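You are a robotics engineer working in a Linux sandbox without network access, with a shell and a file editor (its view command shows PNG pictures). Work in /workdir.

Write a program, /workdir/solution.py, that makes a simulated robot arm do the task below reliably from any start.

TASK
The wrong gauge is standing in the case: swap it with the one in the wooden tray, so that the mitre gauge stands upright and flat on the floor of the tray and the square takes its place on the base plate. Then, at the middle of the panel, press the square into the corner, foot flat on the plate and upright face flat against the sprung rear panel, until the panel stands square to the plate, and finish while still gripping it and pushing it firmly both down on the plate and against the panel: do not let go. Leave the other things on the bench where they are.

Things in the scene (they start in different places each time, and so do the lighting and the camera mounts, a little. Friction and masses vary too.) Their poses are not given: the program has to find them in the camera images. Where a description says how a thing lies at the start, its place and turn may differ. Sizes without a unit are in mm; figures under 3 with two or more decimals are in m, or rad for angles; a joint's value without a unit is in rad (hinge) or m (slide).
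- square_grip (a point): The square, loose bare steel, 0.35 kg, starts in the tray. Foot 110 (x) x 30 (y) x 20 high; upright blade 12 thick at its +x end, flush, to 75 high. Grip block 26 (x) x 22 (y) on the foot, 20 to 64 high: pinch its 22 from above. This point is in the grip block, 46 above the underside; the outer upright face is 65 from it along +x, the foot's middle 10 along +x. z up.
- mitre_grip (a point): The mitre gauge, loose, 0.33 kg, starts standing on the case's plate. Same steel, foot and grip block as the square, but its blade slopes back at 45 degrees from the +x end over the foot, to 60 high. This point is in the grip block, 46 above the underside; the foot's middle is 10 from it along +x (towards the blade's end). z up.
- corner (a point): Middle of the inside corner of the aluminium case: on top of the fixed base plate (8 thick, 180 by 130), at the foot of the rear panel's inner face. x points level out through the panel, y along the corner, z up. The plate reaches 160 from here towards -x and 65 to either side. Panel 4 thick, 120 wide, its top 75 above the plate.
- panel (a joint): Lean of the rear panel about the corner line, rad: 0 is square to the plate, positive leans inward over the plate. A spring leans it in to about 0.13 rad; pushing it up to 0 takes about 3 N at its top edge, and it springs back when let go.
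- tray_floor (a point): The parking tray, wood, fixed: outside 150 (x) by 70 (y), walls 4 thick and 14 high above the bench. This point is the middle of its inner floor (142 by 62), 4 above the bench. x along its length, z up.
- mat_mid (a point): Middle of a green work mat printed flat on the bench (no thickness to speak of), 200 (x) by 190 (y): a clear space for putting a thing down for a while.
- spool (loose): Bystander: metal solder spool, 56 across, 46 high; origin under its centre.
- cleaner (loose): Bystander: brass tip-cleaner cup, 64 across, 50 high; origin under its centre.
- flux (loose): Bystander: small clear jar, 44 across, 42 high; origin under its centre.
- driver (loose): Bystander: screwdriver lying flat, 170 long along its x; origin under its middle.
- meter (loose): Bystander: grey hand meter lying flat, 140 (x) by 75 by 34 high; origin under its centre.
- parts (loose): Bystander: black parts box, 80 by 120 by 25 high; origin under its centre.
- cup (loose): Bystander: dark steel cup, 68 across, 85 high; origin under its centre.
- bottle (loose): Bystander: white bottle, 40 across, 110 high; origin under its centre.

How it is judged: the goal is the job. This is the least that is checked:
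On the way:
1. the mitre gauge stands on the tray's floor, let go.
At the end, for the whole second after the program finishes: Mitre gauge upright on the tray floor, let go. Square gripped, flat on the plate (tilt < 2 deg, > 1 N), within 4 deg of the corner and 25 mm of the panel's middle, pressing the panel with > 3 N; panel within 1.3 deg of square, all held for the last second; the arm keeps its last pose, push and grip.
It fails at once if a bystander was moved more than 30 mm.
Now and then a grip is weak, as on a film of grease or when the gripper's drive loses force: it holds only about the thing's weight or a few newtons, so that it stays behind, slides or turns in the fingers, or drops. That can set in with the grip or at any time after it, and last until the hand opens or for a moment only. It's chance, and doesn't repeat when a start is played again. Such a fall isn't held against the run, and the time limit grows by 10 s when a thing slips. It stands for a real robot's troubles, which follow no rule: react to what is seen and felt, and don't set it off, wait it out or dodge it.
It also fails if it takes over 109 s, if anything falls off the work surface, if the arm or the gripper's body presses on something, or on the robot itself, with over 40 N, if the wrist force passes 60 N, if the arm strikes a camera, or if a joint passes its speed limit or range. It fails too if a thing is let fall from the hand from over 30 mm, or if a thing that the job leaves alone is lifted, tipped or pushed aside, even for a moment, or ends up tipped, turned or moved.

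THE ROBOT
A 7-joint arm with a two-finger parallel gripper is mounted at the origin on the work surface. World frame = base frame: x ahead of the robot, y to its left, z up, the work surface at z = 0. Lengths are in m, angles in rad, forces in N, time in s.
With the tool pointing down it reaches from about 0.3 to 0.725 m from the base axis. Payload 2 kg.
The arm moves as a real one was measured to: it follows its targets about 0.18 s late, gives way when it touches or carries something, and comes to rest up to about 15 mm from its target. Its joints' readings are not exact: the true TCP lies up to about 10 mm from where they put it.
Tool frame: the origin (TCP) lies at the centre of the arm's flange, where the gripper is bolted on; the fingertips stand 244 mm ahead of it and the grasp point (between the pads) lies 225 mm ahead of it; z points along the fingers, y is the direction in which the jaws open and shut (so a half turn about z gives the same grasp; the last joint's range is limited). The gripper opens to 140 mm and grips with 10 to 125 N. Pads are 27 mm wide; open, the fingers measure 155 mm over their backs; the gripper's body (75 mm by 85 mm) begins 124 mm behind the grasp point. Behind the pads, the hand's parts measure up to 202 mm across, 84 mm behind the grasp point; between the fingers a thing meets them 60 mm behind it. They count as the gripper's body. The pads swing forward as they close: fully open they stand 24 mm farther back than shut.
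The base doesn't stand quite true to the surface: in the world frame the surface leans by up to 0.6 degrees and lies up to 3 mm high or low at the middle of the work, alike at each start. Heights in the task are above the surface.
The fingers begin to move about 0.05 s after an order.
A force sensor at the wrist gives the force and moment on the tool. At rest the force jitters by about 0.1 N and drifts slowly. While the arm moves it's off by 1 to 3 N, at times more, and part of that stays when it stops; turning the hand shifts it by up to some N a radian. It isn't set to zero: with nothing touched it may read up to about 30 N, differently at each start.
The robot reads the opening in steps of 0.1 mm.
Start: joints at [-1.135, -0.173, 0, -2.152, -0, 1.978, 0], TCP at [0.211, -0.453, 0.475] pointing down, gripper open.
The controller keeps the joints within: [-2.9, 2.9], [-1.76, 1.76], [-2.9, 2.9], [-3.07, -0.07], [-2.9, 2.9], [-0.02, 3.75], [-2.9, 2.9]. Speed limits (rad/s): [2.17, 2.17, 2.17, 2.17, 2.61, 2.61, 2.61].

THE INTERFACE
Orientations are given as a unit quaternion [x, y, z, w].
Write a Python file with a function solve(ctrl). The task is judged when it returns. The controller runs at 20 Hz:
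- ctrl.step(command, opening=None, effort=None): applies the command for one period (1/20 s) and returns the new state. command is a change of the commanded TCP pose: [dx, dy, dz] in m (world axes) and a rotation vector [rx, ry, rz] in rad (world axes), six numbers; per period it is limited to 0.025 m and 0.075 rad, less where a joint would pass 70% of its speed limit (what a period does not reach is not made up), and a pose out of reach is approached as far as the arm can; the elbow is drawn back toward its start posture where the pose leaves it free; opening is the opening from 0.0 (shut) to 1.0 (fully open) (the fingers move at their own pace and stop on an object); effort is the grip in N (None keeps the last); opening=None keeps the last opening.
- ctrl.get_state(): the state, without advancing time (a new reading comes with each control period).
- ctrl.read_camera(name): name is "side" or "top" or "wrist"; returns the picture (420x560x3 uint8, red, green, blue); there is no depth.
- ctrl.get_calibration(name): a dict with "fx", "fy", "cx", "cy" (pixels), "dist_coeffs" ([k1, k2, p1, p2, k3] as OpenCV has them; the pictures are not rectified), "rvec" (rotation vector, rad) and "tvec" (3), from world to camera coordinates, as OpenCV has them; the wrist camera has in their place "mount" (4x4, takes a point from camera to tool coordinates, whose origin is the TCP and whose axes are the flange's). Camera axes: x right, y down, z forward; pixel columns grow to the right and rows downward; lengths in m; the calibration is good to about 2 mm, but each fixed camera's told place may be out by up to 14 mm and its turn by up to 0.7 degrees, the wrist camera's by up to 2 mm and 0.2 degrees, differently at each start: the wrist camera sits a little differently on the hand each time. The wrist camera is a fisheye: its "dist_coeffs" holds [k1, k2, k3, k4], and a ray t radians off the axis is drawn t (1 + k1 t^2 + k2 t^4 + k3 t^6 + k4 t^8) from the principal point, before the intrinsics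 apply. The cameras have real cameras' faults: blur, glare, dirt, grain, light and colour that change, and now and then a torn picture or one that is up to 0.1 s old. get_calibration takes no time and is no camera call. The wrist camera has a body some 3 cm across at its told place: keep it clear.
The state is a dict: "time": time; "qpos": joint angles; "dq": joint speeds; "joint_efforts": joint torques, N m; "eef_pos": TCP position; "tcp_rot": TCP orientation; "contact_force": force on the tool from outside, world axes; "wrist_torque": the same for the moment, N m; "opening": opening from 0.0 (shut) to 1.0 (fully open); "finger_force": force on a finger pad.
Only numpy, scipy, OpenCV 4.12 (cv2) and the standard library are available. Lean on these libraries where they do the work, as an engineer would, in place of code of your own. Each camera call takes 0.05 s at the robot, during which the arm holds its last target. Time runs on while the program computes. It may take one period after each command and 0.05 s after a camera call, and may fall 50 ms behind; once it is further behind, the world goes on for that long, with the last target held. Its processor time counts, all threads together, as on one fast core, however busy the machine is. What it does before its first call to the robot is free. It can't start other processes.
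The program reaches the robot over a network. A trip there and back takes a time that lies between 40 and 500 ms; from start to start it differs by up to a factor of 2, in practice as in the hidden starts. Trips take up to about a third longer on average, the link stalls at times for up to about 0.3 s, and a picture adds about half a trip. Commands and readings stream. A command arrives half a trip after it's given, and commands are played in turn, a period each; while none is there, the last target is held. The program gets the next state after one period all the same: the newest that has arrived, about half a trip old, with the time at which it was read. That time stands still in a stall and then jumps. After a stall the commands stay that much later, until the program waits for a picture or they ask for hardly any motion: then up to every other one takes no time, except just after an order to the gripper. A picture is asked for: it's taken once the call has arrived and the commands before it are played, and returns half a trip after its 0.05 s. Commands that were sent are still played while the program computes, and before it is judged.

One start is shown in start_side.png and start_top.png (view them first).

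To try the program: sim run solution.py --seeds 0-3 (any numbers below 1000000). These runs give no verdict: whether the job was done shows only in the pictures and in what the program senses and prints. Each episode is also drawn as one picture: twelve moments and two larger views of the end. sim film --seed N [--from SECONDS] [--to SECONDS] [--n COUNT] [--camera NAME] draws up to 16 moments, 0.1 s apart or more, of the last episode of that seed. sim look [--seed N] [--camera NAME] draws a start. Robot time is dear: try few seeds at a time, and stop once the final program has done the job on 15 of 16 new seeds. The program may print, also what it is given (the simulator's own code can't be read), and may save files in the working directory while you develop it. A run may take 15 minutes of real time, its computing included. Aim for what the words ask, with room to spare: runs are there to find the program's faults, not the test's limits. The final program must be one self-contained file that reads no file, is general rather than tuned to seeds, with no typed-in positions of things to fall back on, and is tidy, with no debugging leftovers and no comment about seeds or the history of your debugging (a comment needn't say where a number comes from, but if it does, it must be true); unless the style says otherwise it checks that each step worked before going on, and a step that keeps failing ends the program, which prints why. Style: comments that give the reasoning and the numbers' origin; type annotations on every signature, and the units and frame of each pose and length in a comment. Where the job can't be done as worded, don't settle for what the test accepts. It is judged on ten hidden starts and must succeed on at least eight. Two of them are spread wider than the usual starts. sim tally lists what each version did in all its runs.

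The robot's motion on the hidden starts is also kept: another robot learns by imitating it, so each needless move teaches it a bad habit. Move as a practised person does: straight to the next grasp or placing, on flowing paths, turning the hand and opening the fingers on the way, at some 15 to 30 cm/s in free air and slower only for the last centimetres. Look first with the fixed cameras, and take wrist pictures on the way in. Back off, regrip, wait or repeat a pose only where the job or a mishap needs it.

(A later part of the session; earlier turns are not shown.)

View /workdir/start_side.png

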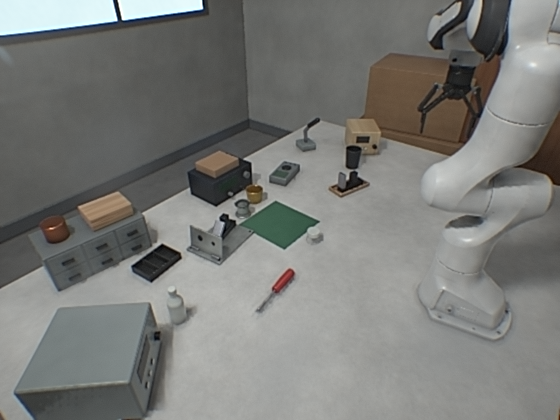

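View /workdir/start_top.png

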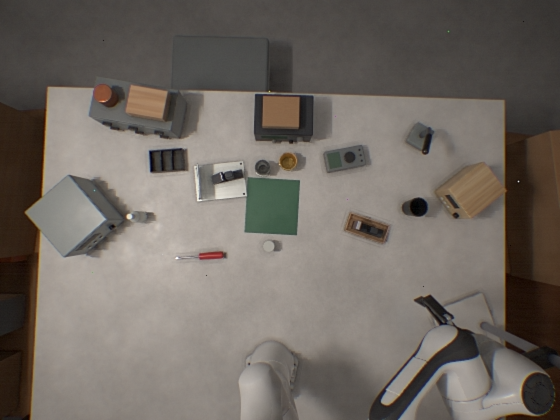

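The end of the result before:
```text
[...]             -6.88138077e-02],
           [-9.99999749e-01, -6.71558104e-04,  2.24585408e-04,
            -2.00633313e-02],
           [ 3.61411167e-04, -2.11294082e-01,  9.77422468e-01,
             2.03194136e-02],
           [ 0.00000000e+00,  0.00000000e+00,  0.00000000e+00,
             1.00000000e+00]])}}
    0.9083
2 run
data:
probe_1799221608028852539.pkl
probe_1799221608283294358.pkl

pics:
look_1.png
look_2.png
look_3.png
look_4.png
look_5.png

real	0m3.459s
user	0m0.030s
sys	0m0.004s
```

```bash
cd /workdir; cat > ex1.py <<'E'
import pickle, time, numpy as np, cv2
from scipy.spatial.transform import Rotation as Rot
def bp(cal,uv,z):
    K=np.array([[cal['fx'],0,cal['cx']],[0,cal['fy'],cal['cy']],[0,0,1]])
    n=cv2.undistortPoints(np.array([[uv]],float),K,cal['dist_coeffs'])[0,0]
    R=cv2.Rodrigues(cal['rvec'])[0]; o=-R.T@cal['tvec']; d=R.T@np.r_[n,1]
    return o+d*(z-o[2])/d[2]
def solve(ctrl):
    s=ctrl.get_state()
    cal={n:ctrl.get_calibration(n) for n in ('top','side','wrist')}
    ims=[(n,s,ctrl.read_camera(n)) for n in ('top','side')]
    tray=bp(cal['top'],(182,207),0.014); case=bp(cal['top'],(362,195),0.01)
    print(tray,case)
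    log=[]; P=s['eef_pos'].copy(); R=Rot.from_quat(s['tcp_rot'])
    def step(p,r,op=None):
        nonlocal P,R
        st=ctrl.step(np.r_[p-P,(r*R.inv()).as_rotvec()],op); P=p;R=r
        log.append((P.copy(),R.as_quat(),op,st)); return st
    def move(p,yaw,T,op=None,hold=20):
        p0,r0=P.copy(),R; r1=Rot.from_euler('z',yaw)*Rot.from_euler('x',np.pi); rv=(r1*r0.inv()).as_rotvec()
        n=int(T*20)
        for i in range(1,n+1):
            u=i/n;u=u*u*(3-2*u)
            step(p0+(p-p0)*u,Rot.from_rotvec(rv*u)*r0,op)
        for i in range(hold): st=step(P,R,op)
        im=ctrl.read_camera('wrist'); s2=ctrl.get_state(); ims.append(('wrist',s2,im))
        print(round(st['time'],2),round(s2['time'],2),np.round((st['eef_pos']-P)*1000,1),np.round((Rot.from_quat(st['tcp_rot'])*R.inv()).as_rotvec(),4),np.round(st['contact_force'],1))
    y=-np.pi/2
    move(np.r_[case[:2],0.46],y+0.2,2.5,0.5)
    move(np.r_[case[:2],0.36],y+0.2,1.0,0.5)
    move(np.r_[tray[:2],0.46],y,3,0.5)
    move(np.r_[tray[:2],0.39],y,1,0.5)
    move(np.r_[tray[:2],0.335],y,1,0.5)
    for k in range(3):
        move(P+[0.002,0,0],y,0.1,0.5,hold=12)
    move(P+[0,0,0.03],y,0.5,0.0)
    pickle.dump((cal,ims,log),open('data/ex1.pkl','wb'))
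E
sim run ex1.py --seeds 1; python - <<'E'
import pickle,cv2,numpy as np
cal,ims,log=pickle.load(open('/workdir/data/ex1.pkl','rb'))
w=[i[2][...,::-1] for i in ims if i[0]=='wrist']
w=[w[k] for k in (0,1,2,3,4,8)]
cv2.imwrite('/workdir/v.png',cv2.resize(np.vstack([np.hstack(w[:2]),np.hstack(w[2:4]),np.hstack(w[4:])]),None,fx=1.5,fy=1.5,interpolation=cv2.INTER_CUBIC))
E
```

View /workdir/v.png

```text
seed 1: ran (22.29 s)
  peaks (forces smoothed over 0.04 s; joint_speed as a share of its limit): {'wrist_N': 0.86, 'joint_speed': 0.26}
  printed:
    [0.55457421 0.36484824 0.014     ] [ 0.58579453 -0.29450323  0.01      ]
    4.09 4.45 [-4.7  2.4 -0.8] [ 0.0022 -0.0091  0.0118] [  1.5 -10.1  -5.2]
    6.46 6.81 [ 2.9 -1.3  1.4] [-0.0038  0.014   0.0104] [  1.1 -10.4  -4.9]
    10.81 11.2 [-2.9 -4.1 -1.7] [ 0.0045 -0.0043  0.0092] [  1.2 -10.6  -4.9]
    13.17 13.55 [3.6 0.6 0.7] [-0.0169  0.0021  0.0002] [  1.3 -10.3  -4.6]
    15.53 15.86 [3.  0.8 1.5] [-0.0171  0.0018 -0.0073] [  1.4 -10.7  -5. ]
    16.58 16.93 [ 1.7 -0.1  1.4] [-0.0177  0.0015 -0.0113] [  1.3 -10.7  -5. ]
    17.63 18.01 [ 0.2 -0.9  1.4] [-0.0182  0.0013 -0.0145] [  1.4 -10.6  -4.9]
    18.7 19.07 [-1.3 -1.7  1.3] [-0.0185  0.0011 -0.017 ] [  1.5 -10.5  -4.9]
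    20.55 20.89 [-0.  -0.6 -3.1] [-0.01   -0.0131 -0.0192] [  1.4 -10.7  -5.2]
seed 1 drawn, picture: /workdir/pics/film_3_1.png
1 run
```

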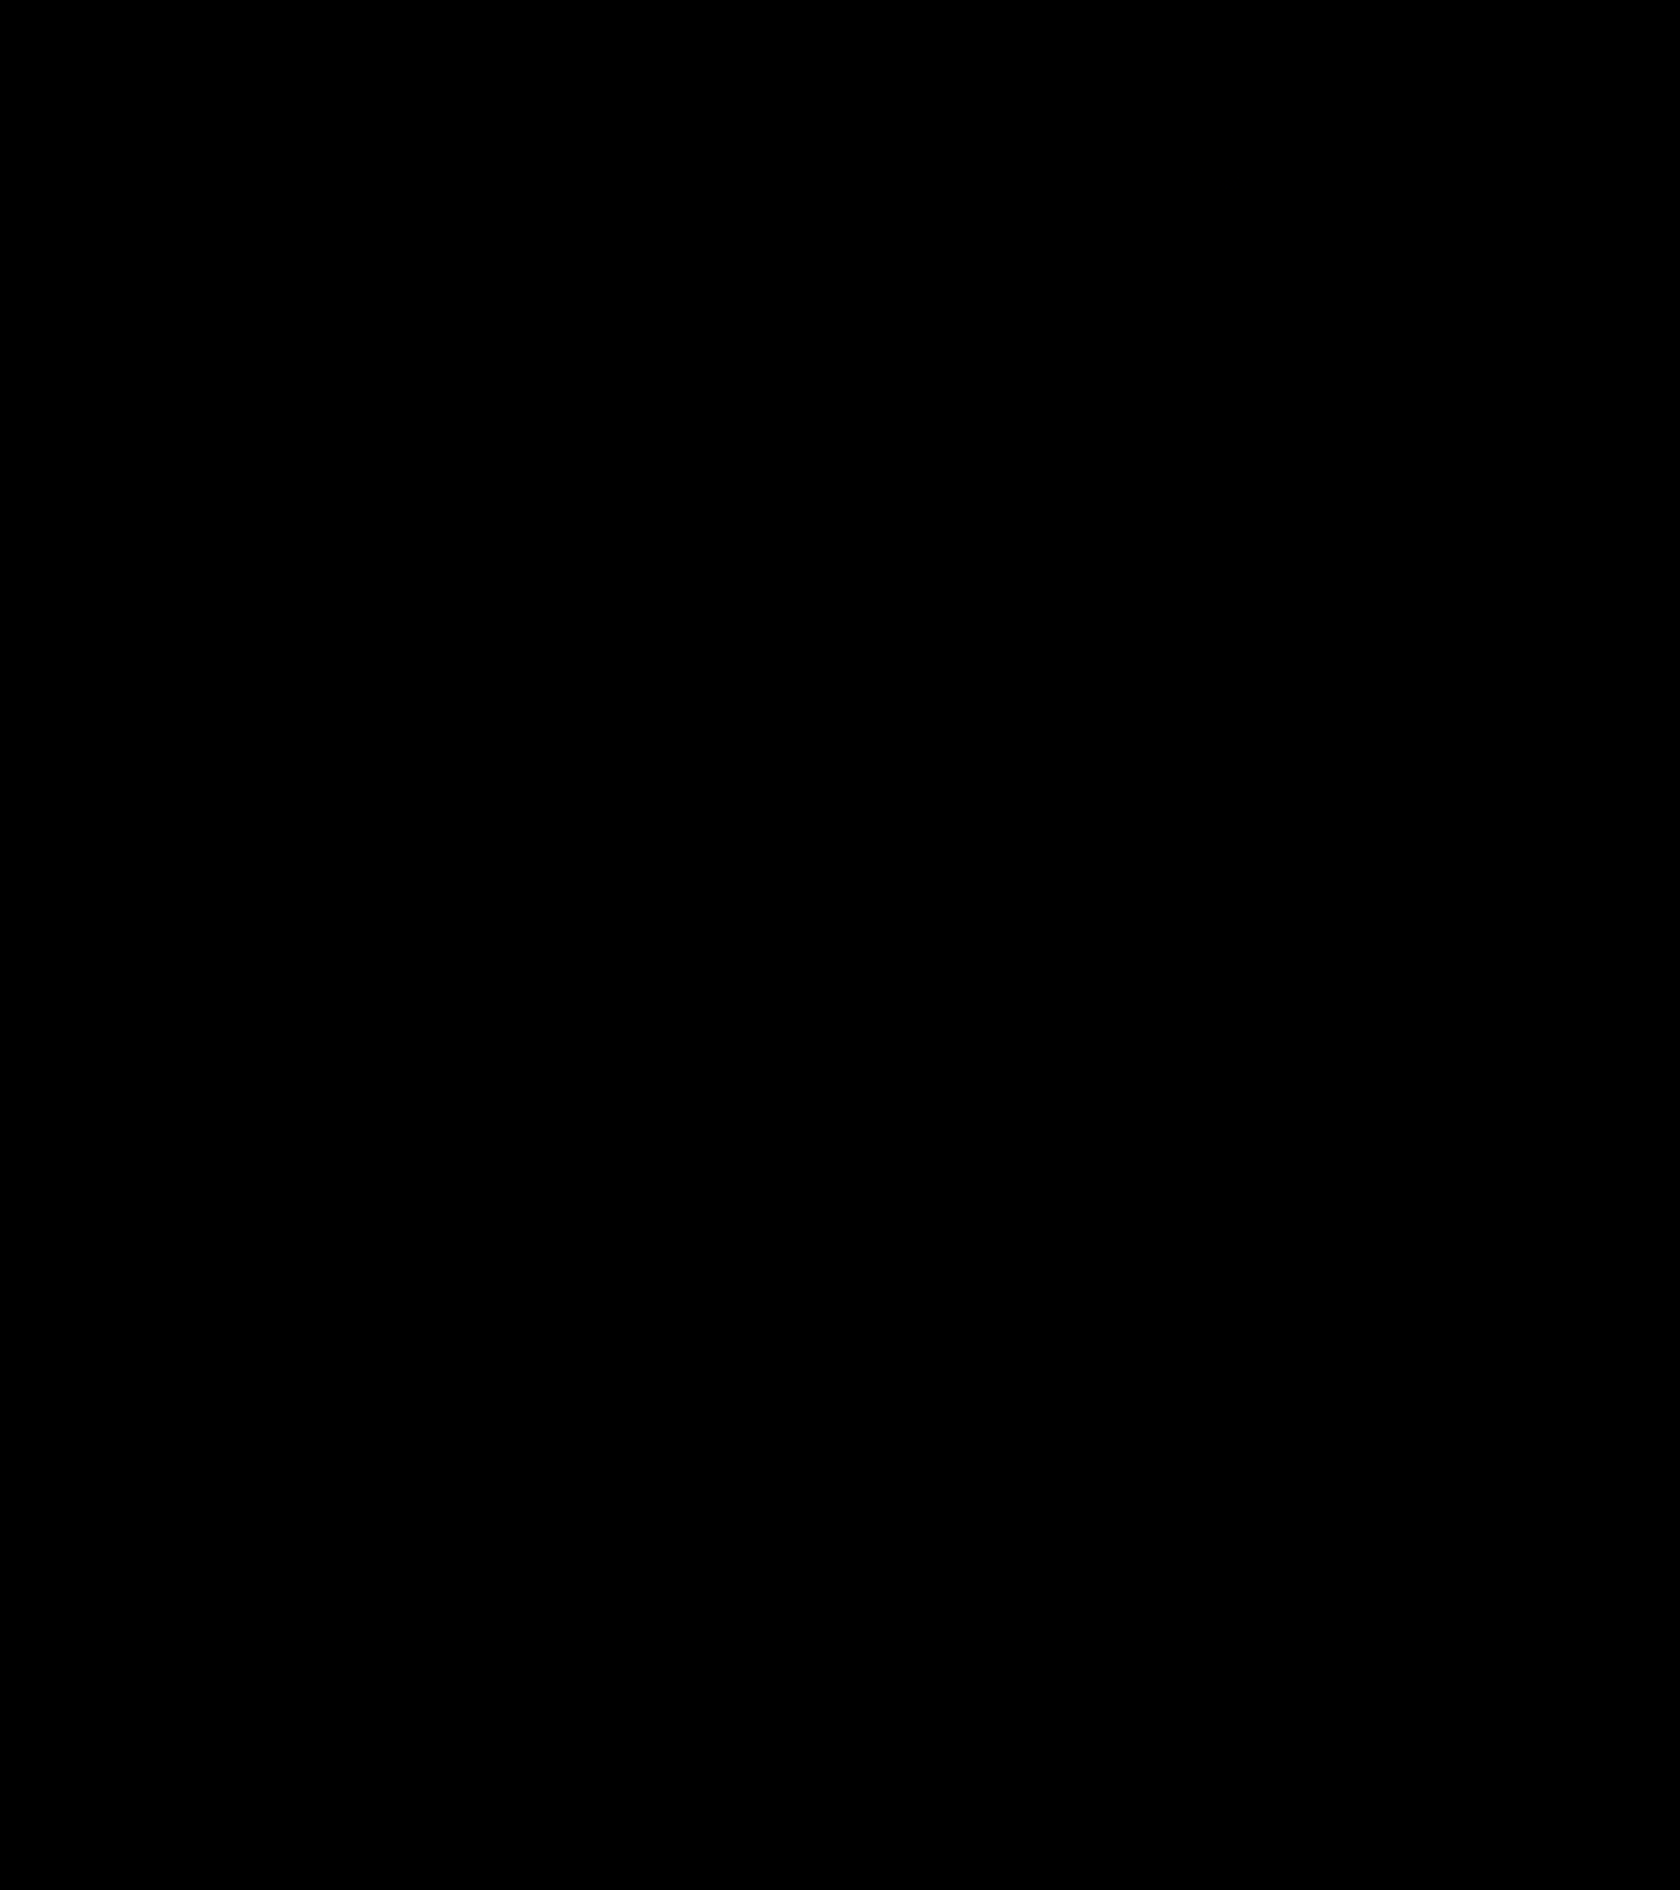

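```bash
cd /workdir; python - <<'E'
import pickle,cv2,numpy as np,glob
cal,ims,log=pickle.load(open('/workdir/data/ex1.pkl','rb'))
for n,s,i in ims: print(n,i.shape,i.dtype,i.mean(),i.max())
for f in glob.glob('data/probe*'):
    print({k:v.mean() for k,v in pickle.load(open(f,'rb'))[2].items()})
print(cv2.imread('v.png').mean())
E
```

View /workdir/pics/film_3_1.png

```text
top (420, 560, 3) uint8 140.7580683106576 255
side (420, 560, 3) uint8 136.6640873015873 255
wrist (420, 560, 3) uint8 1.417233560090703e-06 1
wrist (420, 560, 3) uint8 0.0001445578231292517 2
wrist (420, 560, 3) uint8 0.0 0
wrist (420, 560, 3) uint8 0.0 0
wrist (420, 560, 3) uint8 0.0 0
wrist (420, 560, 3) uint8 0.0 0
wrist (420, 560, 3) uint8 0.0 0
wrist (420, 560, 3) uint8 0.0 0
wrist (420, 560, 3) uint8 0.0 0
{'top': np.float64(132.76036706349205), 'side': np.float64(152.566285430839), 'wrist': np.float64(97.36640589569161)}
{'top': np.float64(140.7580683106576), 'side': np.float64(136.6640873015873), 'wrist': np.float64(0.0)}
2.8554631729234904e-05
```

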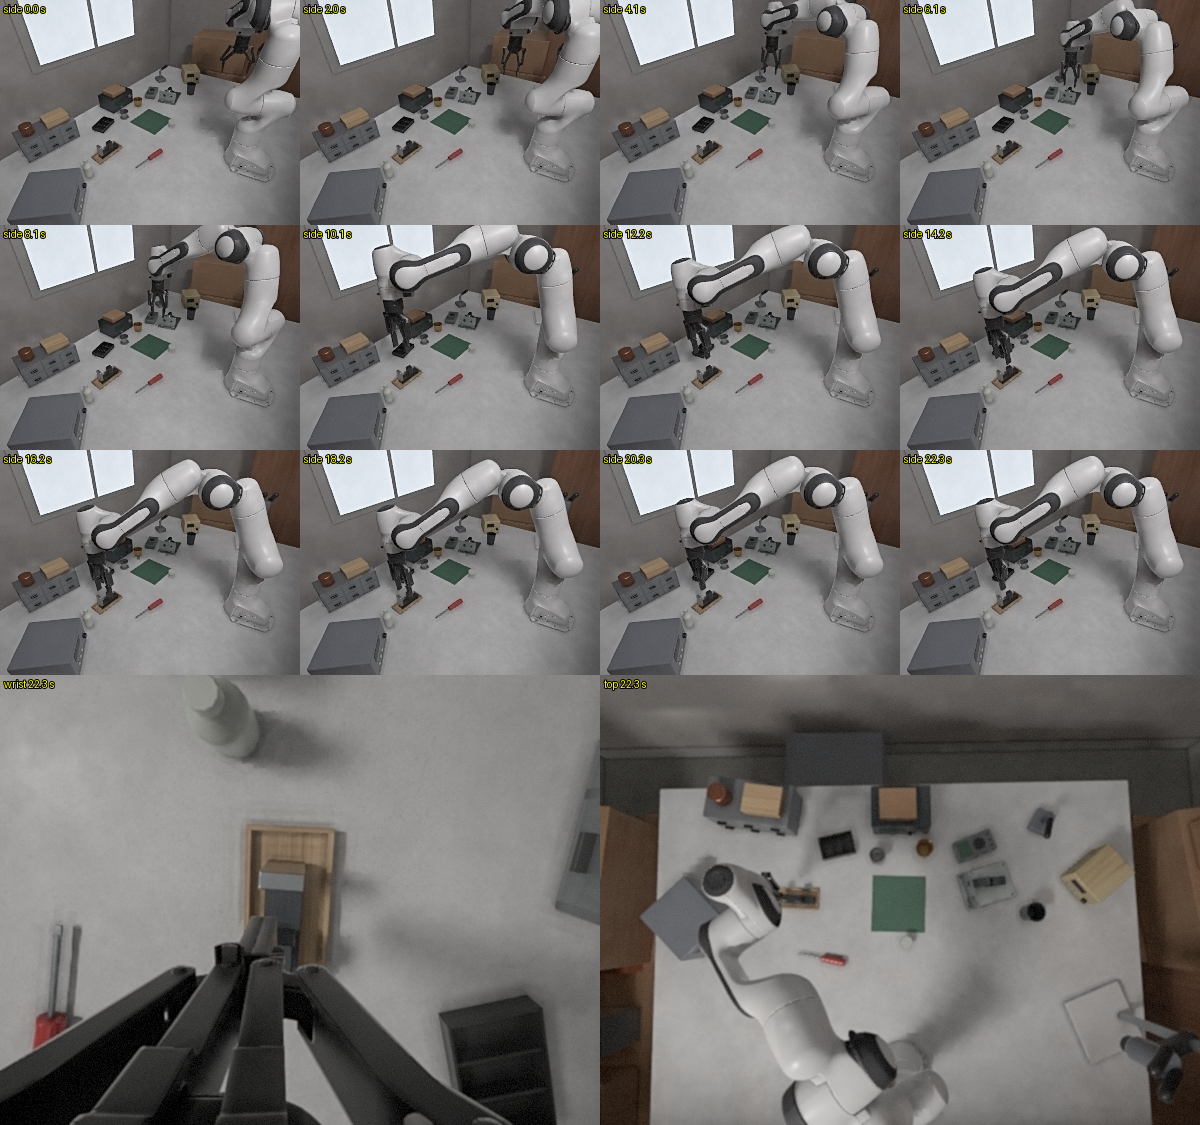

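```bash
cd /workdir; for s in $(seq 0 47); do for c in wrist; do p=$(sim look --seed $s --camera $c | awk '{print $2}'); mv $p looks/${c}_$s.png; done; done; python - <<'E'
import cv2,numpy as np
ims=[cv2.imread(f'looks/wrist_{s}.png') for s in range(48)]
print([round(i.mean()) for i in ims])
ims=[cv2.resize(i,None,fx=.4,fy=.4,interpolation=cv2.INTER_AREA) for i in ims]
cv2.imwrite('v.png',np.vstack([np.hstack(ims[i:i+8]) for i in range(0,48,8)]))
E
```

View /workdir/v.png

```text
[97, 0, 85, 21, 111, 0, 118, 29, 65, 81, 129, 126, 0, 90, 58, 127, 94, 2, 0, 0, 0, 0, 0, 181, 144, 35, 119, 136, 38, 96, 76, 0, 5, 38, 121, 155, 82, 60, 2, 89, 76, 0, 138, 90, 0, 140, 120, 47]
```

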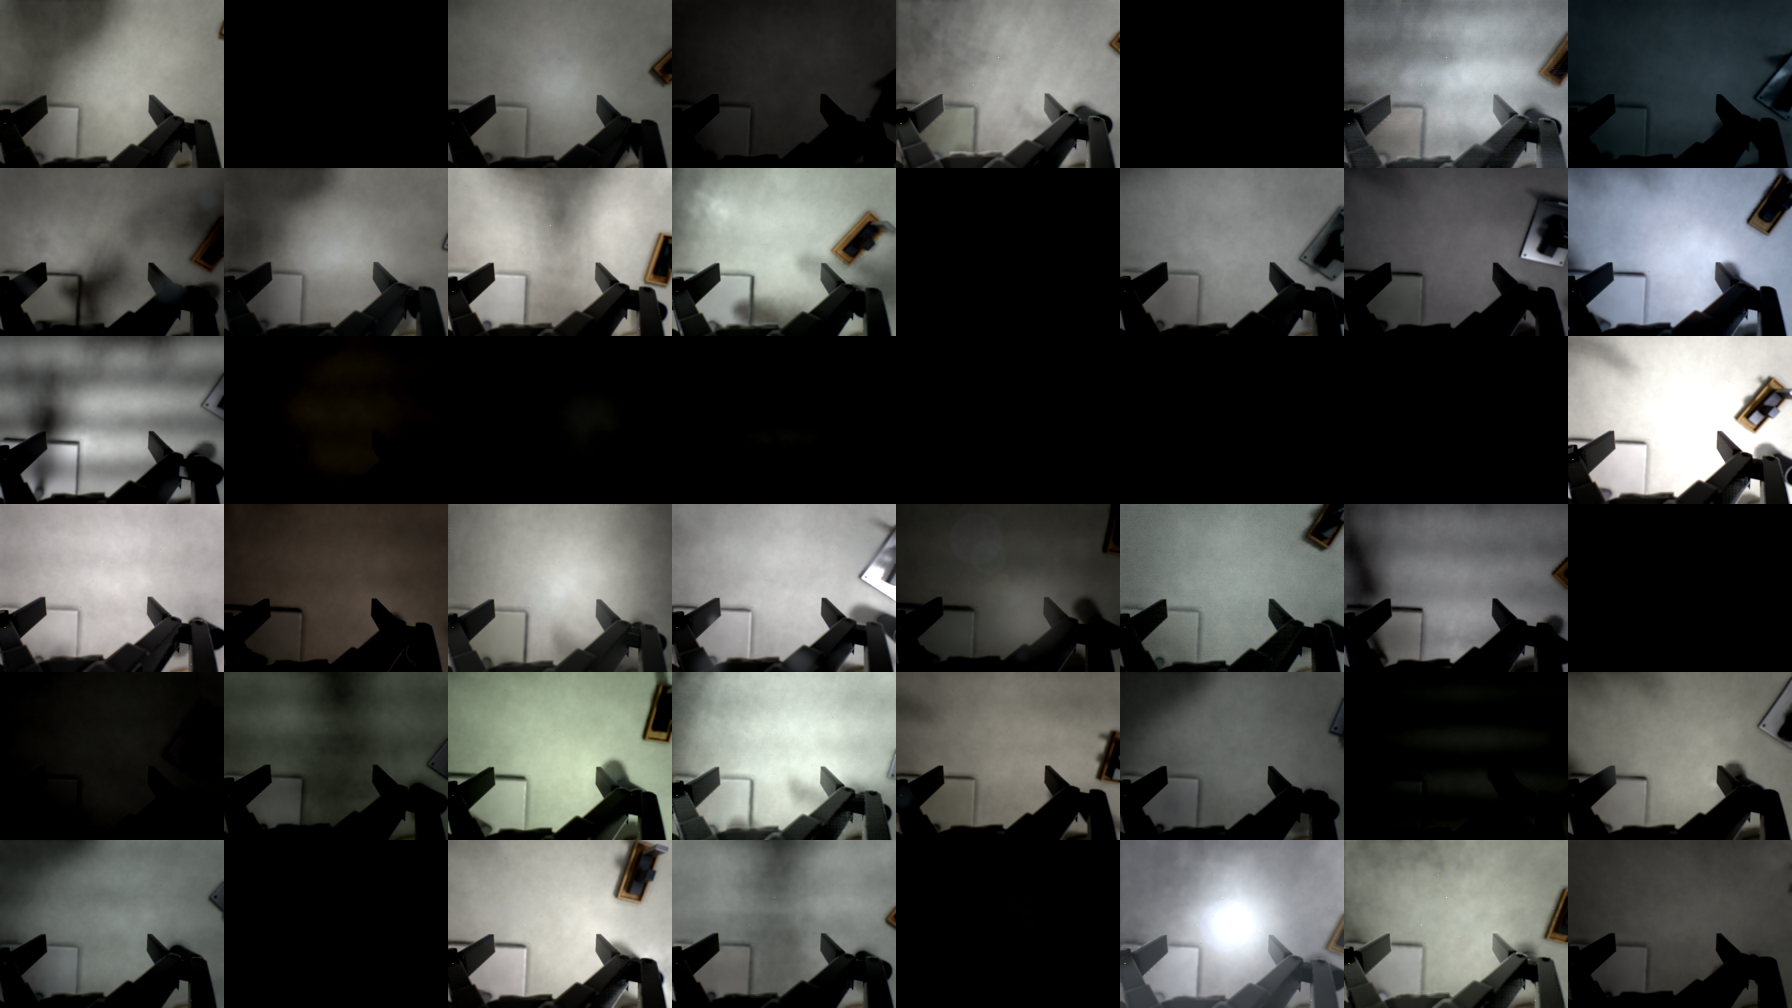

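```bash
cd /workdir; for s in $(seq 24 79); do for c in top side; do p=$(sim look --seed $s --camera $c | awk '{print $2}'); mv $p looks/${c}_$s.png; done; done; python - <<'E'
import cv2,numpy as np
for c in ('top','side'):
    print([round(cv2.imread(f'looks/{c}_{s}.png').mean()) for s in range(80)])
ims=[cv2.resize(cv2.imread(f'looks/side_{s}.png')[120:330,130:410],None,fx=2.2,fy=2.2,interpolation=cv2.INTER_CUBIC) for s in range(12)]
cv2.imwrite('v.png',np.vstack([np.hstack(ims[i:i+3]) for i in range(0,12,3)]))
import pickle
cal,ims,log=pickle.load(open('/workdir/data/ex1.pkl','rb'))
for c in ('top','side'):
    R=cv2.Rodrigues(cal[c]['rvec'])[0]; print(c,-R.T@cal[c]['tvec'],R[2])
E
```

View /workdir/v.png

```text
[125, 141, 98, 120, 110, 155, 114, 118, 100, 172, 129, 188, 130, 108, 120, 129, 124, 126, 170, 108, 122, 113, 121, 107, 103, 110, 114, 113, 101, 111, 109, 119, 98, 110, 113, 115, 119, 149, 112, 118, 124, 119, 101, 110, 116, 155, 101, 96, 123, 106, 104, 108, 109, 119, 170, 108, 172, 134, 126, 109, 99, 102, 113, 115, 150, 101, 93, 102, 103, 102, 107, 108, 122, 108, 118, 97, 123, 130, 152, 104]
[142, 137, 153, 96, 87, 173, 88, 144, 107, 124, 108, 126, 104, 100, 144, 96, 130, 124, 160, 113, 91, 125, 109, 116, 79, 106, 201, 127, 103, 139, 97, 189, 119, 90, 95, 134, 95, 129, 142, 86, 99, 109, 116, 124, 128, 151, 129, 128, 90, 121, 97, 147, 83, 96, 125, 130, 128, 133, 108, 124, 96, 127, 109, 127, 116, 115, 143, 151, 120, 119, 131, 167, 117, 97, 190, 140, 99, 109, 148, 97]
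top [0.45156327 0.00715887 1.25686791] [ 0.07298554  0.00112289 -0.99733237]
side [-0.05466331  0.78832422  0.74841704] [ 0.49459642 -0.65610336 -0.57000243]
```

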